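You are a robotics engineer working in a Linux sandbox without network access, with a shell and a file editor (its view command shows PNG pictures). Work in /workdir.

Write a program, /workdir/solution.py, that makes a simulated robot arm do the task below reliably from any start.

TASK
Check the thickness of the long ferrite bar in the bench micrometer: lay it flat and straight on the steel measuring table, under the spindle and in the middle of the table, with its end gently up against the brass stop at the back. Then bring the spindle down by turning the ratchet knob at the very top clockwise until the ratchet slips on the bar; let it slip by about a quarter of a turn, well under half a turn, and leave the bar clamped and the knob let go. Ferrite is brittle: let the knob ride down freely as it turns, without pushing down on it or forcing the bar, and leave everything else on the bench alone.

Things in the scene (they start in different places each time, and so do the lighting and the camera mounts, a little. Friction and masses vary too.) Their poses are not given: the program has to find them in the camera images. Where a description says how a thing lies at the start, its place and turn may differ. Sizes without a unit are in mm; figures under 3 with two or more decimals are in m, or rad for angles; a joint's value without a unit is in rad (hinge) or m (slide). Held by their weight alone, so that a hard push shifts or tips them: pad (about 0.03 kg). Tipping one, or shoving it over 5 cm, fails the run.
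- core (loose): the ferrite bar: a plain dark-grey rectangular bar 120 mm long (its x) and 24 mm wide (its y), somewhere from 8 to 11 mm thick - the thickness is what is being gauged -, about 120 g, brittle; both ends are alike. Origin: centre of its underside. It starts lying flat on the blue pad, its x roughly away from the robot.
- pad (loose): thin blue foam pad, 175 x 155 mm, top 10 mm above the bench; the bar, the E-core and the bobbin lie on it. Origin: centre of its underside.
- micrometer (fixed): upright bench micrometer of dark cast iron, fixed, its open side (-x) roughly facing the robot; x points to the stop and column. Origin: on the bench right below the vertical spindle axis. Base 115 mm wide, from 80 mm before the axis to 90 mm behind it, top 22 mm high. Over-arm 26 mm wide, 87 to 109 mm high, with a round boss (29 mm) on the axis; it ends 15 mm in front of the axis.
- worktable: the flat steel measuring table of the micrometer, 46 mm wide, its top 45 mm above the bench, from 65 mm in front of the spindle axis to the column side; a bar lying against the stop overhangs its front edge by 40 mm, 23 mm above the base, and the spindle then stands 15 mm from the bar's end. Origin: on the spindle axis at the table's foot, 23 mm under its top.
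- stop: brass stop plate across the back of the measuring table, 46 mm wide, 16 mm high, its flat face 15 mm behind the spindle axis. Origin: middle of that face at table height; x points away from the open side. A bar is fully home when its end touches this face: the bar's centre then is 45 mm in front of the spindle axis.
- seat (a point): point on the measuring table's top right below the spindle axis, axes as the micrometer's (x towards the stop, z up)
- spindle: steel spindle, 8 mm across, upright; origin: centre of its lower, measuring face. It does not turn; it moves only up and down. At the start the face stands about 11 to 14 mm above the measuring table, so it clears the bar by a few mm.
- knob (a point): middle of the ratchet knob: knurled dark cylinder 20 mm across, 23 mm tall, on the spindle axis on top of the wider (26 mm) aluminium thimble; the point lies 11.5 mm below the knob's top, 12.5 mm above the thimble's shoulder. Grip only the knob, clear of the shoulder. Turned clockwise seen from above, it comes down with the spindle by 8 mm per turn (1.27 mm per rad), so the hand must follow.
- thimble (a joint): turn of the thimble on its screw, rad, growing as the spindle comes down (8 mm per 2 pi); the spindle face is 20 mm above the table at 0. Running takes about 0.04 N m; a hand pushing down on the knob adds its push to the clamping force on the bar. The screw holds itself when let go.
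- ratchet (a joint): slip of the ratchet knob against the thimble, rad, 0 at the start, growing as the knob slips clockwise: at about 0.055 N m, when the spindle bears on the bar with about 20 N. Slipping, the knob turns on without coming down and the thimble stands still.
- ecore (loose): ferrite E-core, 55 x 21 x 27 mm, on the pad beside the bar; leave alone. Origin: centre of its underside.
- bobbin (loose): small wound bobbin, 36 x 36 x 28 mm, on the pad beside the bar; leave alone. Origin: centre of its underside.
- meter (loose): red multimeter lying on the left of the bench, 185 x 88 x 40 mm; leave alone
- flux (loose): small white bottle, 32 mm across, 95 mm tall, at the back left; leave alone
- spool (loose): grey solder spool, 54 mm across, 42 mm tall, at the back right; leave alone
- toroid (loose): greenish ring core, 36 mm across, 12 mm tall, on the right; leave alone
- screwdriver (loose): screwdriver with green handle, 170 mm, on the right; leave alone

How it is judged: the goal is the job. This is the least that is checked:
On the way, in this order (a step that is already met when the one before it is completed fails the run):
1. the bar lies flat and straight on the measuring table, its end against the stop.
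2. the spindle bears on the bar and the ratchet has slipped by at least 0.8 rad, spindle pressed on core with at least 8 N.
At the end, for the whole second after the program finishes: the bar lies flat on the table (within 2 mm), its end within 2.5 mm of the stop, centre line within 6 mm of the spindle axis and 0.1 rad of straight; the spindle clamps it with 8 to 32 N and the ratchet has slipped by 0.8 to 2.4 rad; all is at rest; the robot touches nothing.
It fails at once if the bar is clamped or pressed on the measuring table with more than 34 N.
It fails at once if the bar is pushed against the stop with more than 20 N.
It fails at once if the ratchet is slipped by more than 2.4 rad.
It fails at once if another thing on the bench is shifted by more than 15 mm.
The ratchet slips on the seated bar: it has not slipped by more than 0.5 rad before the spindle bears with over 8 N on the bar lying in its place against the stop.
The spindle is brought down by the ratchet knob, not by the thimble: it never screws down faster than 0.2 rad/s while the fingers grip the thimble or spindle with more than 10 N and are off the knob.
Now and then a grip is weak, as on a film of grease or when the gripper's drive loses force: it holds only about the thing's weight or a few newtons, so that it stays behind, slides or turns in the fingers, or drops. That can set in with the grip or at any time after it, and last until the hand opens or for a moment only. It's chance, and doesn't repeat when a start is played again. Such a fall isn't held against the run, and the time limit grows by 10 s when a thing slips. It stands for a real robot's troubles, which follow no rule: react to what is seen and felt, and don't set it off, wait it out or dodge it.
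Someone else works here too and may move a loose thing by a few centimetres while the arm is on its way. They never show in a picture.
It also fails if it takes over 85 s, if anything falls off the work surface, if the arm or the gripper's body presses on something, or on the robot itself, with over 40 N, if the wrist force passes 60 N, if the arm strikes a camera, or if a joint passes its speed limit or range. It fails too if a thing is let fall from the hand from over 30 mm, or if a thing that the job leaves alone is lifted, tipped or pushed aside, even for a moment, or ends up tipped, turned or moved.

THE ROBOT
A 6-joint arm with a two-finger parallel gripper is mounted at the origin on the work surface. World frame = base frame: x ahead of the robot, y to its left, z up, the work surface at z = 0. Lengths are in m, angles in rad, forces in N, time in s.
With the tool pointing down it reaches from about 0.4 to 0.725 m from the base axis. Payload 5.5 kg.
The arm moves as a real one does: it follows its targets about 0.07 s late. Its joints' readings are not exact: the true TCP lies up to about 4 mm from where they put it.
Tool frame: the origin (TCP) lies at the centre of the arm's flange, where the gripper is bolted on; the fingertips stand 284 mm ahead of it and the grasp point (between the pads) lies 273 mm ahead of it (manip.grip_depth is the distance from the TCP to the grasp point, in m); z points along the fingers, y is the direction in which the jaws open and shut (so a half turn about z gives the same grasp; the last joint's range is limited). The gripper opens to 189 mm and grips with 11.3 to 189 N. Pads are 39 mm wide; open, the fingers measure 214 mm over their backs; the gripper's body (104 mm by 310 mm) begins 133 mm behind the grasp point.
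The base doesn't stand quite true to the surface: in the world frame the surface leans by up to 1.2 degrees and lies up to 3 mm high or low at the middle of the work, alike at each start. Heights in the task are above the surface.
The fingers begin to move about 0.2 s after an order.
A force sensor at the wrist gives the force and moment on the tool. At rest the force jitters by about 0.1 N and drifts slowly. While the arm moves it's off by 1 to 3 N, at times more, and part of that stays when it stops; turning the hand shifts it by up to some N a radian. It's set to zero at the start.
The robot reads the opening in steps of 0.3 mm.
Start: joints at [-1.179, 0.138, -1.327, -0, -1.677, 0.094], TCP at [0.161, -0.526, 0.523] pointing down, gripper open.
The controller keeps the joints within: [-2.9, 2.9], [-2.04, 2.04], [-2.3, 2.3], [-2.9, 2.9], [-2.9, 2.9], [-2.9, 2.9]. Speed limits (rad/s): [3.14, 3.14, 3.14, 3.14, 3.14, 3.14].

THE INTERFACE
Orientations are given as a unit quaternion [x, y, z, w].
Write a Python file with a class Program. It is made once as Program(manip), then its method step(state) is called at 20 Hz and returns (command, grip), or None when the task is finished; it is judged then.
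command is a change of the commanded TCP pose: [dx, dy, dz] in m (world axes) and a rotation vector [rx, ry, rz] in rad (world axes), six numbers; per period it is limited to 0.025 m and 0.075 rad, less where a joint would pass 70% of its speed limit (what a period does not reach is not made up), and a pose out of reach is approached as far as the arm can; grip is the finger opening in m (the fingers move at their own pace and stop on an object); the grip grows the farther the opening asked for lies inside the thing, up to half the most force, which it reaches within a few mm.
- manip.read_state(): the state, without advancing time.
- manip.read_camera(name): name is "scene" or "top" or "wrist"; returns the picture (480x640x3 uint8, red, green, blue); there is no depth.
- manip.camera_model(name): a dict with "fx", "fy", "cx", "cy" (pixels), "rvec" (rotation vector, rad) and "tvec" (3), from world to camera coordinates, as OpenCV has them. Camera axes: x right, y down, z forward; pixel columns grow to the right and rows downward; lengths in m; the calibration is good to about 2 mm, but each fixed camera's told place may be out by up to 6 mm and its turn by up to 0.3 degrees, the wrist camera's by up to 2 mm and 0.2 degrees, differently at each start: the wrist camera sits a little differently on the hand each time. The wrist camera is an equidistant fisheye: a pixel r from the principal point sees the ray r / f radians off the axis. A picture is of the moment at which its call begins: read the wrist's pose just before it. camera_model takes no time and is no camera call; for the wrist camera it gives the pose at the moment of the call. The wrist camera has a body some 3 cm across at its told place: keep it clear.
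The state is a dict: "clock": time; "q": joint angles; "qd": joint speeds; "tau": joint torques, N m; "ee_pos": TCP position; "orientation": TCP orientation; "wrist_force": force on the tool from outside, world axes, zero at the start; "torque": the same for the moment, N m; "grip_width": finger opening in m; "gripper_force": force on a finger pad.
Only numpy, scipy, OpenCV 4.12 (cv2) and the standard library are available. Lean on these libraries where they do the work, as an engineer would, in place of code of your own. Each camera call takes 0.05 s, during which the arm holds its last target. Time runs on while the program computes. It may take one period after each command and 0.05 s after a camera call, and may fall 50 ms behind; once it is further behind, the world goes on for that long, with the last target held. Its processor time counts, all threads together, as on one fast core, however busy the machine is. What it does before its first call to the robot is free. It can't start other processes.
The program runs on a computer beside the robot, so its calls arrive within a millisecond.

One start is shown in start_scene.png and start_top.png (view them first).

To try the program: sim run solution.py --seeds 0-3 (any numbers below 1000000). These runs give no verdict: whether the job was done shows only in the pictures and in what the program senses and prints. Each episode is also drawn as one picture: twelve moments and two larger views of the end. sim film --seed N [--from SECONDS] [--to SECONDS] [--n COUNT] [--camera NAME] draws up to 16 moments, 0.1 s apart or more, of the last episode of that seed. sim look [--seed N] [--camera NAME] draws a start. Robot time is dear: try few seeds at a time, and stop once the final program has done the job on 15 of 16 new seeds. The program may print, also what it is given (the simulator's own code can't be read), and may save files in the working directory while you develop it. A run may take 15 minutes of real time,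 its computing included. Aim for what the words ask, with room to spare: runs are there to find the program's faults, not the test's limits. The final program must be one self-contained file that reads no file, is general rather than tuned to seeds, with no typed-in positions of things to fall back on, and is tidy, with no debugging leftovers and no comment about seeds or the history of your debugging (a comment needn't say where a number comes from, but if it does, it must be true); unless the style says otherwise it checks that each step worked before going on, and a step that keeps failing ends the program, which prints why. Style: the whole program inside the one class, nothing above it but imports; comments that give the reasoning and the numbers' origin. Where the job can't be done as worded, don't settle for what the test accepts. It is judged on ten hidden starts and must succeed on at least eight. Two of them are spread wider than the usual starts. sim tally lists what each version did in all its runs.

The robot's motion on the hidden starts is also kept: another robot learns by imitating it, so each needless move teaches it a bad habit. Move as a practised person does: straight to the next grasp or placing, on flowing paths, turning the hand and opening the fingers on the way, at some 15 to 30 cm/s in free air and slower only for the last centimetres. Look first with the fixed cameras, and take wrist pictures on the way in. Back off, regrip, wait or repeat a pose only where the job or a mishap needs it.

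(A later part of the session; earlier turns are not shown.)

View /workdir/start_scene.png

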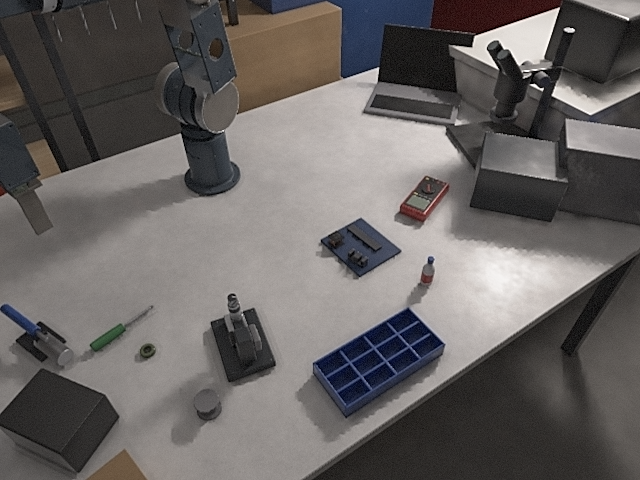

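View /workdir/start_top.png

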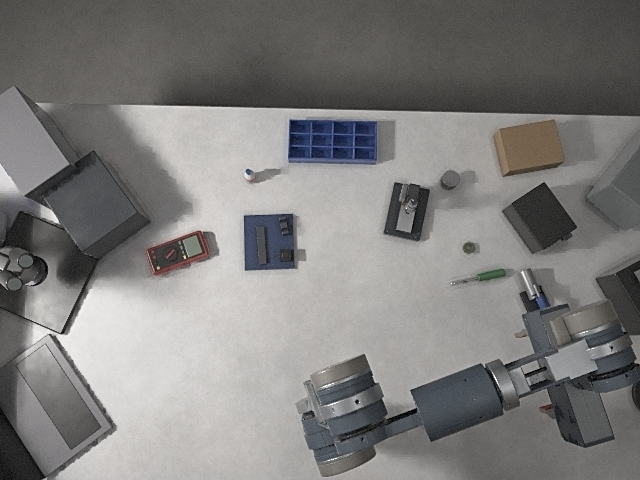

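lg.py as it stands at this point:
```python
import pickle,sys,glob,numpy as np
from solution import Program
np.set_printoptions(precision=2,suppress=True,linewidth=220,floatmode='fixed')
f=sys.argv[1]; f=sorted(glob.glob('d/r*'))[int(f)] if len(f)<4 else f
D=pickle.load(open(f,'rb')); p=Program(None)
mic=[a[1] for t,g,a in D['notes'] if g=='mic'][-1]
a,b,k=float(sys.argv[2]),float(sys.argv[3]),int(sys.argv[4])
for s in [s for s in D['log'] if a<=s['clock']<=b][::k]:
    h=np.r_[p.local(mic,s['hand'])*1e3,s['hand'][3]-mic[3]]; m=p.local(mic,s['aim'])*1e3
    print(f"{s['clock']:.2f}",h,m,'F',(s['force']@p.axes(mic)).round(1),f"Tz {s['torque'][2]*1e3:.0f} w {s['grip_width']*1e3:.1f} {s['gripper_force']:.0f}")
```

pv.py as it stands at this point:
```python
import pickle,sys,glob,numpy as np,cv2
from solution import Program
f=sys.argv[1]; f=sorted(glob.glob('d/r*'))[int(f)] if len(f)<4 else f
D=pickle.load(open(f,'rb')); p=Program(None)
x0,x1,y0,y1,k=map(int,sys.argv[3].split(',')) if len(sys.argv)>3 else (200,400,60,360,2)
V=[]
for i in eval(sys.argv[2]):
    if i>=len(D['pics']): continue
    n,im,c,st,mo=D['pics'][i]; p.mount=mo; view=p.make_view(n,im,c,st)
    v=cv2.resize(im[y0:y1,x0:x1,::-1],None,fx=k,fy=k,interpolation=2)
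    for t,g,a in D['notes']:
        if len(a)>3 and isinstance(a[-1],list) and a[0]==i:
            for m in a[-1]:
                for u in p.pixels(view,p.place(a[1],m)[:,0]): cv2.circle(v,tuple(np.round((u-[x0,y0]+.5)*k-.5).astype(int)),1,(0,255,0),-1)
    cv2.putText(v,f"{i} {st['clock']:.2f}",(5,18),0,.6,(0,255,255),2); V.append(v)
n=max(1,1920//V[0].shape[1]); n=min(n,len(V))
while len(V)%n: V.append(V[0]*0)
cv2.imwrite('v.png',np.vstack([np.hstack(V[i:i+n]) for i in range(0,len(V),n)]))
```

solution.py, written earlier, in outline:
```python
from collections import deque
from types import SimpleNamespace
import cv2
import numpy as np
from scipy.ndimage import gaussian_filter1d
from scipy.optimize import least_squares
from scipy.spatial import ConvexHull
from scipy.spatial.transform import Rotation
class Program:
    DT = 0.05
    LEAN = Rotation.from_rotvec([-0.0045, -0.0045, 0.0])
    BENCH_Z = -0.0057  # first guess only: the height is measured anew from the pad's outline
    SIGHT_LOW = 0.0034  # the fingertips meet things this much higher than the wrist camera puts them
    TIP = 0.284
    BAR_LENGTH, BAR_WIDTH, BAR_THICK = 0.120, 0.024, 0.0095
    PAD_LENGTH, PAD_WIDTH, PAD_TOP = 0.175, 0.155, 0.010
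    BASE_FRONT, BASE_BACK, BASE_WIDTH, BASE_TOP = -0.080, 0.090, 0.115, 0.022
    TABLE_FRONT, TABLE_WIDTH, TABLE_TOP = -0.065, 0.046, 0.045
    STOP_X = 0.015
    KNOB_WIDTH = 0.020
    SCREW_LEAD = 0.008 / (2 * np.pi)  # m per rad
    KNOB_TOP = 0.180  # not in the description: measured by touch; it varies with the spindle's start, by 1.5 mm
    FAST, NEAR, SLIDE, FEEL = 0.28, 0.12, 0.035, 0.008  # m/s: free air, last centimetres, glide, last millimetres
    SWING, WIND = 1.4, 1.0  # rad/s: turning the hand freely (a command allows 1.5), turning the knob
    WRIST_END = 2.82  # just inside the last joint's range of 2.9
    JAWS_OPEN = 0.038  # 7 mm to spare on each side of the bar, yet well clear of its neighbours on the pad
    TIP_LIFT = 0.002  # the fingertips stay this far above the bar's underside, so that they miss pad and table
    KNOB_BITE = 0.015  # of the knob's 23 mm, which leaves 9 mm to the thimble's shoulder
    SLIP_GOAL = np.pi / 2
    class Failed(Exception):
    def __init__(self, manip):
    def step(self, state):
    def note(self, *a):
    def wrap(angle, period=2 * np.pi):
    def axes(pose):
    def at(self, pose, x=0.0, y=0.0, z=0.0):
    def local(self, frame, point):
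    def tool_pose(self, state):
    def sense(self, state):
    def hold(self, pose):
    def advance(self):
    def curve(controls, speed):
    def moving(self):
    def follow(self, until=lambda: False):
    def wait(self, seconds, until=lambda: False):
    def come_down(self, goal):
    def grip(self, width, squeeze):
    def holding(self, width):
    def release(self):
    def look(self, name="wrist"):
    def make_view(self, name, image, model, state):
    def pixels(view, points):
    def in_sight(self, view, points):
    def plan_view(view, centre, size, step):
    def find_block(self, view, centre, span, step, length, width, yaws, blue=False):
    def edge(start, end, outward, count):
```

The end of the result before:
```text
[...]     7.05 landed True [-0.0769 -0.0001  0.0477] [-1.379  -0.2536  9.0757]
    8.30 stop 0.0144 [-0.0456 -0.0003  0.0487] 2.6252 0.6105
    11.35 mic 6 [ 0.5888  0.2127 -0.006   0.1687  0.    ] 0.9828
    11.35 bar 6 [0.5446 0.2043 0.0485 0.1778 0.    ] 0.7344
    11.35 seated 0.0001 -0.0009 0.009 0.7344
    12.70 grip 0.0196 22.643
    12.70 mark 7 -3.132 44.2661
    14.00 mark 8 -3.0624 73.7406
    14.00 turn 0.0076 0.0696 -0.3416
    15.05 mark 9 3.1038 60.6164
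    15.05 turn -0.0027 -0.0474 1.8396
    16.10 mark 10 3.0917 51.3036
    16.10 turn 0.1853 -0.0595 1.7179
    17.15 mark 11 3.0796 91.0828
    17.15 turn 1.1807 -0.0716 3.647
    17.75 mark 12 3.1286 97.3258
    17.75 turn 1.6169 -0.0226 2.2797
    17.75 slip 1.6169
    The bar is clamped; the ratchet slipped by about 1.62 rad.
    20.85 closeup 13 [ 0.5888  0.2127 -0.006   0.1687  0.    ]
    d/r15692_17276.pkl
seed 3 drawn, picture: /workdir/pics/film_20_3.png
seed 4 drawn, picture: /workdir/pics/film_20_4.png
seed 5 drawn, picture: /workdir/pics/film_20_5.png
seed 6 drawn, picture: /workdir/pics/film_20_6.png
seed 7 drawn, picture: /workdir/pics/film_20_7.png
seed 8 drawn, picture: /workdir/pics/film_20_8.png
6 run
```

```bash
cd /workdir; python3 lg.py d/r15653_14733.pkl 6.6 8.3 1; python3 lg.py d/r15682_17226.pkl 6.9 9.5 1; python3 lg.py d/r15654_14740.pkl 7.7 8.6 1; python3 lg.py d/r15653_14733.pkl 15 17 2
cat > cu.py <<'E'
import pickle,glob,sys,numpy as np,cv2
from solution import Program
V=[]
for f in sorted(glob.glob('d/r*'))[-int(sys.argv[1]):]:
    D=pickle.load(open(f,'rb')); p=Program(None)
    for t,g,a in D['notes']:
        if g=='closeup':
            x=D['pics'][a[0]]; p.mount=x[4]; v=p.make_view(*x[:4])
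            u=p.pixels(v,p.at(a[1],z=.17)[None,:3])[0].astype(int)
            c=cv2.resize(x[1][u[1]-60:u[1]+100,u[0]-60:u[0]+60,::-1],None,fx=4,fy=4,interpolation=2)
            cv2.putText(c,f[3:-4],(5,20),0,.6,(0,255,255),2); V.append(c)
while len(V)%4: V.append(V[0]*0)
cv2.imwrite('cu.png',np.vstack([np.hstack(V[i:i+4]) for i in range(0,len(V),4)]))
E
python3 cu.py 6; python3 pv.py d/r15653_14733.pkl "range(5,12)" 160,480,20,360,1; python3 -c "
import cv2;a=cv2.imread('v.png');cv2.imwrite('v.png',a)"
```

View /workdir/cu.png

View /workdir/v.png

```text
6.60 [-28.86 112.36  76.26  -0.18] [-56.30  91.59  72.92] F [-0.70  0.40  0.60] Tz 6 w 23.3 72
6.65 [-39.37 102.96  76.12  -0.16] [-66.02  81.58  72.61] F [-0.60  1.90 -2.20] Tz 5 w 23.3 72
6.70 [-49.57  93.24  75.92  -0.14] [-75.21  71.12  72.23] F [-1.50  1.80 -1.70] Tz 3 w 23.3 72
6.75 [-59.41  83.15  75.65  -0.12] [-83.69  60.13  71.78] F [-0.10  1.70 -0.80] Tz -4 w 23.3 72
6.80 [-68.75  72.63  75.31  -0.10] [-91.13  48.54  71.24] F [-1.10  0.60 -2.00] Tz 5 w 23.3 72
6.85 [-77.42  61.60  74.88  -0.08] [-97.11  36.45  70.62] F [-2.10  1.00 -2.20] Tz -8 w 23.3 72
6.90 [-85.14  50.02  74.37  -0.06] [-101.51   24.60   69.93] F [-2.10  0.80 -2.40] Tz 5 w 23.3 72
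7.00 [-94.06  34.06  73.46  -0.04] [-104.47   14.26   69.13] F [ 1.40  5.40 -1.30] Tz -8 w 23.3 72
7.05 [-97.64  25.28  73.00  -0.03] [-106.20    6.54   68.06] F [ 0.20  1.60 -1.00] Tz 10 w 23.3 72
7.10 [-101.33   15.67   72.69   -0.02] [-106.88    1.89   66.61] F [-1.10 -0.80 -2.10] Tz 11 w 23.3 72
7.15 [-104.14    7.64   72.11   -0.01] [-106.64   -0.07   64.66] F [-1.40 -2.80 -1.50] Tz -3 w 23.3 72
7.25 [-105.54    0.19   70.34   -0.01] [-105.61   -0.34   62.23] F [-1.40 -0.00 -0.70] Tz -6 w 23.3 72
7.30 [-104.97   -1.37   68.83   -0.00] [-103.90   -0.01   59.46] F [-1.30 -1.10 -0.30] Tz -5 w 23.3 72
7.35 [-104.17   -1.91   66.14   -0.00] [-101.76    0.23   56.64] F [-1.70 -0.20 -0.80] Tz 2 w 23.3 72
7.40 [-103.13   -2.16   62.92   -0.00] [-99.57   0.34  54.08] F [-1.60  0.30 -1.80] Tz 1 w 23.3 72
7.45 [-101.70   -2.32   59.60   -0.00] [-97.53   0.44  51.97] F [-1.40 -0.00 -1.60] Tz -1 w 23.3 72
7.50 [-100.04   -2.22   56.41    0.00] [-95.62   0.50  50.40] F [ 0.10 -0.20 -1.80] Tz 3 w 23.3 72
7.55 [-98.71  -1.91  53.39  -0.00] [-93.78   0.53  49.34] F [-0.10 -0.30 -2.30] Tz 4 w 23.3 72
7.60 [-97.85  -1.45  50.64  -0.00] [-92.01   0.53  48.63] F [-0.60 -0.30 -1.40] Tz -7 w 23.3 72
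7.65 [-97.41  -0.88  48.16  -0.00] [-90.28   0.53  48.12] F [-1.00 -1.50 -1.40] Tz -15 w 23.3 72
7.70 [-97.03   0.07  46.10  -0.00] [-97.03   0.07  48.12] F [-6.60  0.40 10.20] Tz -26 w 23.3 72
7.75 [-96.03   0.11  45.94  -0.00] [-97.03   0.07  48.12] F [-4.80  0.60  9.40] Tz 5 w 23.3 72
7.80 [-95.60   0.06  47.26  -0.00] [-97.03   0.07  48.12] F [-1.70 -0.90 -0.50] Tz -12 w 23.3 72
7.85 [-95.24   0.13  48.20  -0.00] [-97.03   0.07  48.12] F [-1.10 -0.40 -0.70] Tz -1 w 23.3 72
7.90 [-95.06   0.23  48.56   0.00] [-97.03   0.07  48.12] F [-1.10  0.00 -1.00] Tz -3 w 23.3 72
7.95 [-95.02   0.31  48.68   0.00] [-97.03   0.07  48.12] F [-1.10 -0.20 -0.10] Tz 0 w 29.7 0
8.00 [-95.09   0.39  48.71   0.00] [-97.03   0.07  48.38] F [-0.80  0.10 -0.10] Tz -1 w 35.1 0
8.05 [-95.21   0.43  48.72   0.00] [-97.03   0.07  49.56] F [-1.00  0.00 -0.50] Tz -5 w 36.9 0
8.10 [-95.14   0.31  48.94   0.00] [-97.03   0.07  52.47] F [-0.30 -0.10 -0.40] Tz -6 w 37.7 0
8.15 [-95.48   0.27  49.44   0.00] [-97.03   0.09  57.77] F [ 0.80 -0.60 -0.80] Tz -9 w 38.0 0
8.20 [-97.77   0.74  50.39  -0.00] [-97.03   0.13  65.63] F [ 0.20 -0.90 -1.70] Tz -2 w 38.0 0
8.25 [-100.51    1.43   53.41   -0.00] [-97.03   0.20  75.70] F [-3.30  1.10 -5.50] Tz 6 w 38.0 0
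8.30 [-101.18    1.56   60.28   -0.00] [-97.03   0.29  87.23] F [-2.30  0.50 -2.20] Tz -5 w 38.0 0
6.91 [-106.59   50.85   74.58    0.04] [-108.19   25.16   70.43] F [-1.40  6.70 -0.90] Tz 35 w 23.3 73
6.96 [-106.85   40.70   74.17    0.03] [-107.78   14.70   69.39] F [-3.10  1.90 -0.10] Tz 21 w 23.3 73
7.01 [-106.60   28.97   73.70    0.02] [-107.24    7.07   67.93] F [-1.60 -0.40 -1.80] Tz 18 w 23.3 73
7.06 [-105.83   18.26   73.55    0.01] [-106.40    2.44   65.96] F [-2.90 -2.40  1.50] Tz 10 w 23.3 73
7.11 [-105.05    9.86   72.73    0.00] [-105.12    0.27   63.61] F [-1.50 -2.40 -0.10] Tz -2 w 23.3 73
7.16 [-104.13    4.20   71.08    0.00] [-103.43   -0.36   61.11] F [-2.30 -2.50 -0.40] Tz 16 w 23.3 73
7.26 [-102.86   -0.02   67.08    0.00] [-101.58   -0.36   58.66] F [-2.40 -0.00  0.10] Tz 20 w 23.3 73
7.31 [-102.05   -0.60   64.65    0.00] [-99.89  -0.19  56.44] F [-1.40  0.10  0.40] Tz 20 w 23.3 73
7.36 [-100.87   -0.79   61.58    0.00] [-98.47   0.02  54.49] F [-0.60  0.70 -1.40] Tz 21 w 23.3 73
7.41 [-99.84  -0.76  58.48   0.00] [-97.12   0.22  52.86] F [-1.30  0.10 -1.50] Tz 20 w 23.3 73
7.46 [-99.03  -0.70  55.71   0.00] [-95.66   0.39  51.54] F [-0.90  0.50 -1.70] Tz 14 w 23.3 73
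7.51 [-98.44  -0.66  53.21   0.00] [-94.05   0.47  50.54] F [-1.30  0.00 -1.20] Tz 29 w 23.3 73
7.56 [-98.15  -0.63  50.82   0.00] [-92.32   0.50  49.83] F [-0.60  0.50 -1.10] Tz 16 w 23.3 73
7.61 [-98.12  -0.61  48.51   0.00] [-90.59   0.50  49.32] F [-2.60  0.70 -3.10] Tz 22 w 23.3 73
7.66 [-96.96  -0.56  47.42   0.00] [-88.89   0.49  47.86] F [-3.60  0.80  4.20] Tz 13 w 23.3 73
7.71 [-94.47  -0.46  47.29   0.00] [-87.18   0.49  48.14] F [-2.90  0.70  7.50] Tz 27 w 23.3 73
7.76 [-91.85  -0.46  47.15   0.00] [-85.46   0.49  48.44] F [-4.40  0.60 14.10] Tz 24 w 23.3 73
7.81 [-89.79  -0.47  47.23   0.00] [-83.74   0.49  48.74] F [-3.30  0.60  9.70] Tz 18 w 23.3 73
7.86 [-88.04  -0.47  47.30   0.00] [-82.00   0.49  48.88] F [-1.90  0.70  4.10] Tz 15 w 23.3 73
7.91 [-86.33  -0.48  47.38   0.00] [-80.26   0.49  48.92] F [-2.20  0.60  1.70] Tz 26 w 23.3 73
7.96 [-84.44  -0.49  47.56   0.00] [-78.51   0.49  48.92] F [-1.40  0.40 -0.60] Tz 27 w 23.3 73
8.01 [-82.47  -0.18  47.75  -0.00] [-76.76   0.49  48.92] F [-1.70  0.10 -1.00] Tz 9 w 23.3 73
8.06 [-80.43   0.09  47.99  -0.00] [-75.01   0.48  48.92] F [-1.70  0.70 -1.10] Tz 7 w 23.3 73
8.11 [-78.37   0.19  48.26  -0.00] [-73.26   0.48  48.92] F [-1.20  0.50 -1.60] Tz 19 w 23.3 73
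8.16 [-76.33   0.25  48.51  -0.00] [-71.51   0.48  48.92] F [-1.50  0.60 -1.50] Tz 11 w 23.3 73
8.21 [-74.35   0.30  48.71  -0.00] [-69.76   0.48  48.92] F [-1.50  0.50 -1.40] Tz 8 w 23.3 73
8.26 [-72.43   0.34  48.86  -0.00] [-68.01   0.48  48.92] F [-1.10 -0.00 -1.00] Tz 5 w 23.3 73
8.31 [-70.54   0.37  48.98  -0.00] [-66.26   0.48  48.92] F [-1.20  0.00 -1.40] Tz 12 w 23.3 73
8.36 [-68.68   0.40  49.08  -0.00] [-64.51   0.48  48.92] F [-0.70  0.20 -1.90] Tz 15 w 23.3 73
8.41 [-66.84   0.42  49.15  -0.00] [-62.76   0.47  48.92] F [-1.80  0.90 -1.30] Tz 20 w 23.3 73
8.46 [-65.02   0.43  49.20  -0.00] [-61.01   0.47  48.92] F [-1.00  0.60 -1.30] Tz 12 w 23.3 73
8.51 [-63.21   0.45  49.24  -0.00] [-59.26   0.47  48.92] F [-1.40  0.50 -1.00] Tz 19 w 23.3 73
8.56 [-61.40   0.46  49.27  -0.00] [-57.51   0.47  48.92] F [-1.00  0.70 -1.40] Tz 28 w 23.3 73
8.61 [-59.59   0.47  49.29  -0.00] [-55.77   0.47  48.92] F [-1.30  0.20 -1.10] Tz 13 w 23.3 73
8.66 [-57.79   0.47  49.30  -0.00] [-54.11   0.47  48.92] F [-0.90  0.60 -1.40] Tz 12 w 23.3 73
8.71 [-56.00   0.48  49.31  -0.00] [-52.61   0.47  48.92] F [-0.80  0.30 -1.80] Tz 8 w 23.3 73
8.76 [-54.27   0.49  49.32  -0.00] [-51.36   0.47  48.92] F [-1.00  0.10 -1.10] Tz 9 w 23.3 73
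8.81 [-52.68   0.49  49.33  -0.00] [-50.40   0.46  48.92] F [-0.90  0.50 -1.20] Tz 12 w 23.3 73
8.86 [-51.33   0.49  49.33  -0.00] [-49.70   0.46  48.92] F [-0.80  0.40 -1.30] Tz 14 w 23.3 73
8.91 [-50.25   0.50  49.33  -0.00] [-49.19   0.46  48.92] F [-0.70  0.40 -1.20] Tz 11 w 23.3 73
8.96 [-49.44   0.50  49.34  -0.00] [-48.77   0.46  48.92] F [-0.70  0.70 -1.30] Tz 20 w 23.3 73
9.01 [-48.85   0.50  49.34  -0.00] [-48.37   0.46  48.92] F [-0.90  0.70 -1.30] Tz 5 w 23.3 73
9.06 [-48.38   0.51  49.35  -0.00] [-47.97   0.46  48.92] F [-1.10  0.50 -1.30] Tz 15 w 23.3 73
9.11 [-47.95   0.52  49.36  -0.00] [-47.57   0.46  48.92] F [-1.20  0.70 -1.60] Tz 20 w 23.3 73
9.16 [-47.54   0.52  49.36  -0.00] [-47.17   0.46  48.92] F [-1.00  0.60 -1.40] Tz 15 w 23.3 73
9.21 [-47.12   0.52  49.37  -0.00] [-46.77   0.46  48.92] F [-1.30  0.60 -1.60] Tz 12 w 23.3 73
9.26 [-47.04   0.50  49.18  -0.00] [-47.04   0.50  48.92] F [-9.60  0.50  0.20] Tz 22 w 23.3 73
9.31 [-47.03   0.49  48.91  -0.00] [-47.04   0.50  48.92] F [-9.30  0.40  0.00] Tz 33 w 23.3 73
9.36 [-47.04   0.49  48.87  -0.00] [-47.04   0.50  48.92] F [-8.60  0.40  0.30] Tz 17 w 23.3 73
9.41 [-47.04   0.49  48.88  -0.00] [-47.04   0.50  48.92] F [-8.60  0.60  0.30] Tz 15 w 23.3 73
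9.46 [-47.04   0.49  48.88  -0.00] [-47.04   0.50  48.92] F [-8.50  0.40  0.20] Tz 28 w 23.3 73
7.72 [-53.65  -0.31  50.13   0.00] [-51.49  -0.18  49.68] F [-1.90 -0.50 -0.70] Tz -53 w 23.3 71
7.78 [-52.35  -0.32  50.13   0.00] [-50.79  -0.18  49.68] F [-1.60 -0.60 -0.60] Tz -40 w 23.3 71
7.83 [-51.32  -0.34  50.13   0.00] [-50.28  -0.18  49.68] F [-1.90 -0.60 -1.00] Tz -50 w 23.3 71
7.88 [-50.55  -0.34  50.14   0.00] [-49.86  -0.18  49.68] F [-2.00 -0.40 -0.70] Tz -58 w 23.3 71
7.92 [-49.99  -0.34  50.15   0.00] [-49.46  -0.18  49.68] F [-1.70 -0.60 -1.10] Tz -46 w 23.3 71
7.97 [-49.54  -0.34  50.15   0.00] [-49.06  -0.18  49.68] F [-2.30 -0.70 -0.90] Tz -60 w 23.3 71
8.03 [-49.14  -0.33  50.15   0.00] [-48.66  -0.18  49.68] F [-2.30 -0.60 -0.80] Tz -46 w 23.3 71
8.07 [-48.75  -0.33  50.16   0.00] [-48.26  -0.18  49.68] F [-2.20 -0.80 -0.90] Tz -58 w 23.3 71
8.12 [-48.37  -0.33  50.16   0.00] [-47.86  -0.18  49.68] F [-2.30 -0.70 -0.80] Tz -62 w 23.3 71
8.18 [-47.98  -0.33  50.16   0.00] [-47.46  -0.18  49.68] F [-2.30 -0.60 -0.80] Tz -52 w 23.3 71
8.22 [-47.83  -0.38  50.03   0.00] [-47.83  -0.38  49.68] F [-11.50  -0.00   1.30] Tz 2 w 23.3 71
8.28 [-47.83  -0.48  49.80   0.00] [-47.83  -0.38  49.68] F [-11.50   0.20   0.10] Tz 8 w 23.3 71
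8.32 [-47.82  -0.48  49.80   0.00] [-47.83  -0.38  49.68] F [-12.10  -0.00   1.00] Tz 18 w 23.3 71
8.38 [-47.82  -0.48  49.80   0.00] [-47.83  -0.38  49.68] F [-12.10   0.20   1.10] Tz 6 w 23.3 71
8.43 [-47.82  -0.48  49.80   0.00] [-47.83  -0.38  49.68] F [-12.30   0.30   0.90] Tz -4 w 23.3 71
8.47 [-47.58  -0.48  49.89   0.00] [-47.83  -0.38  49.68] F [-0.50  0.30 -0.40] Tz -38 w 29.7 0
8.53 [-47.54  -0.52  49.91   0.00] [-47.83  -0.38  49.94] F [-2.10 -0.30  0.10] Tz -50 w 35.1 0
8.57 [-47.53  -0.56  49.91   0.00] [-47.83  -0.38  51.12] F [-2.40 -0.50  0.10] Tz -66 w 36.9 0
15.02 [-109.66  -12.56   33.54    0.00] [-127.20   -0.19   13.64] F [-1.10 -0.50 -0.80] Tz -12 w 38.0 0
15.12 [-108.67  -12.92   31.97    0.00] [-127.10   -0.19   13.13] F [-0.50 -0.20 -0.40] Tz 2 w 38.0 0
15.22 [-108.27  -13.08   31.56    0.00] [-127.09   -0.19   13.11] F [-0.90 -0.20 -0.30] Tz -15 w 38.0 0
15.32 [-108.22  -13.11   31.55    0.00] [-127.09   -0.19   13.11] F [-0.90  0.00 -0.30] Tz -13 w 38.0 0
15.42 [-108.22  -13.11   31.55    0.00] [-127.09   -0.19   13.11] F [-0.80  0.00 -0.10] Tz -9 w 38.0 0
15.52 [-108.22  -13.10   31.55    0.00] [-127.09   -0.19   13.11] F [-0.90 -0.00 -0.10] Tz -6 w 25.1 0
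15.62 [-108.22  -13.11   31.54    0.00] [-127.09   -0.19   13.11] F [-0.90 -0.00 -0.00] Tz -8 w 22.2 0
15.72 [-108.22  -13.11   31.55    0.00] [-127.09   -0.19   13.11] F [-0.90 -0.20 -0.30] Tz -8 w 21.9 0
15.82 [-108.22  -13.11   31.55    0.00] [-127.09   -0.19   13.11] F [-1.00  0.10 -0.40] Tz -4 w 21.6 0
15.92 [-108.22  -13.11   31.55    0.00] [-127.09   -0.19   13.11] F [-0.90 -0.00 -0.30] Tz -4 w 21.6 0
16.02 [-108.22  -13.11   31.55    0.00] [-127.09   -0.19   13.11] F [-1.00 -0.10 -0.20] Tz -16 w 21.6 0
16.12 [-108.22  -13.11   31.55    0.00] [-127.09   -0.19   13.11] F [-0.90  0.00 -0.20] Tz -9 w 21.6 0
16.22 [-108.53  -12.97   31.24    0.00] [-127.09   -0.19   13.11] F [-1.00  0.10 -0.20] Tz -4 w 21.6 0
16.32 [-108.76  -12.88   31.00    0.00] [-127.09   -0.19   13.11] F [-1.00  0.10  0.00] Tz -7 w 21.6 0
16.42 [-108.79  -12.87   30.98    0.00] [-127.09   -0.19   13.11] F [-1.10  0.00 -0.10] Tz 3 w 21.6 0
16.52 [-108.78  -12.87   30.98    0.00] [-127.09   -0.19   13.11] F [-0.90  0.10 -0.20] Tz -5 w 21.6 0
16.62 [-108.78  -12.87   30.98    0.00] [-127.09   -0.19   13.47] F [-0.90 -0.10 -0.20] Tz -11 w 34.6 0
16.72 [-108.90  -12.76   30.76    0.00] [-127.01   -0.35   19.10] F [-1.20 -0.60  0.30] Tz -13 w 37.7 0
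16.82 [-110.94   -9.68   32.06   -0.00] [-126.54   -1.27   36.06] F [-2.60  2.20 -5.70] Tz 46 w 38.0 0
16.92 [-110.97   -9.54   47.04   -0.00] [-125.11   -4.12   61.73] F [-2.40  2.10 -3.40] Tz -2 w 38.0 0
```

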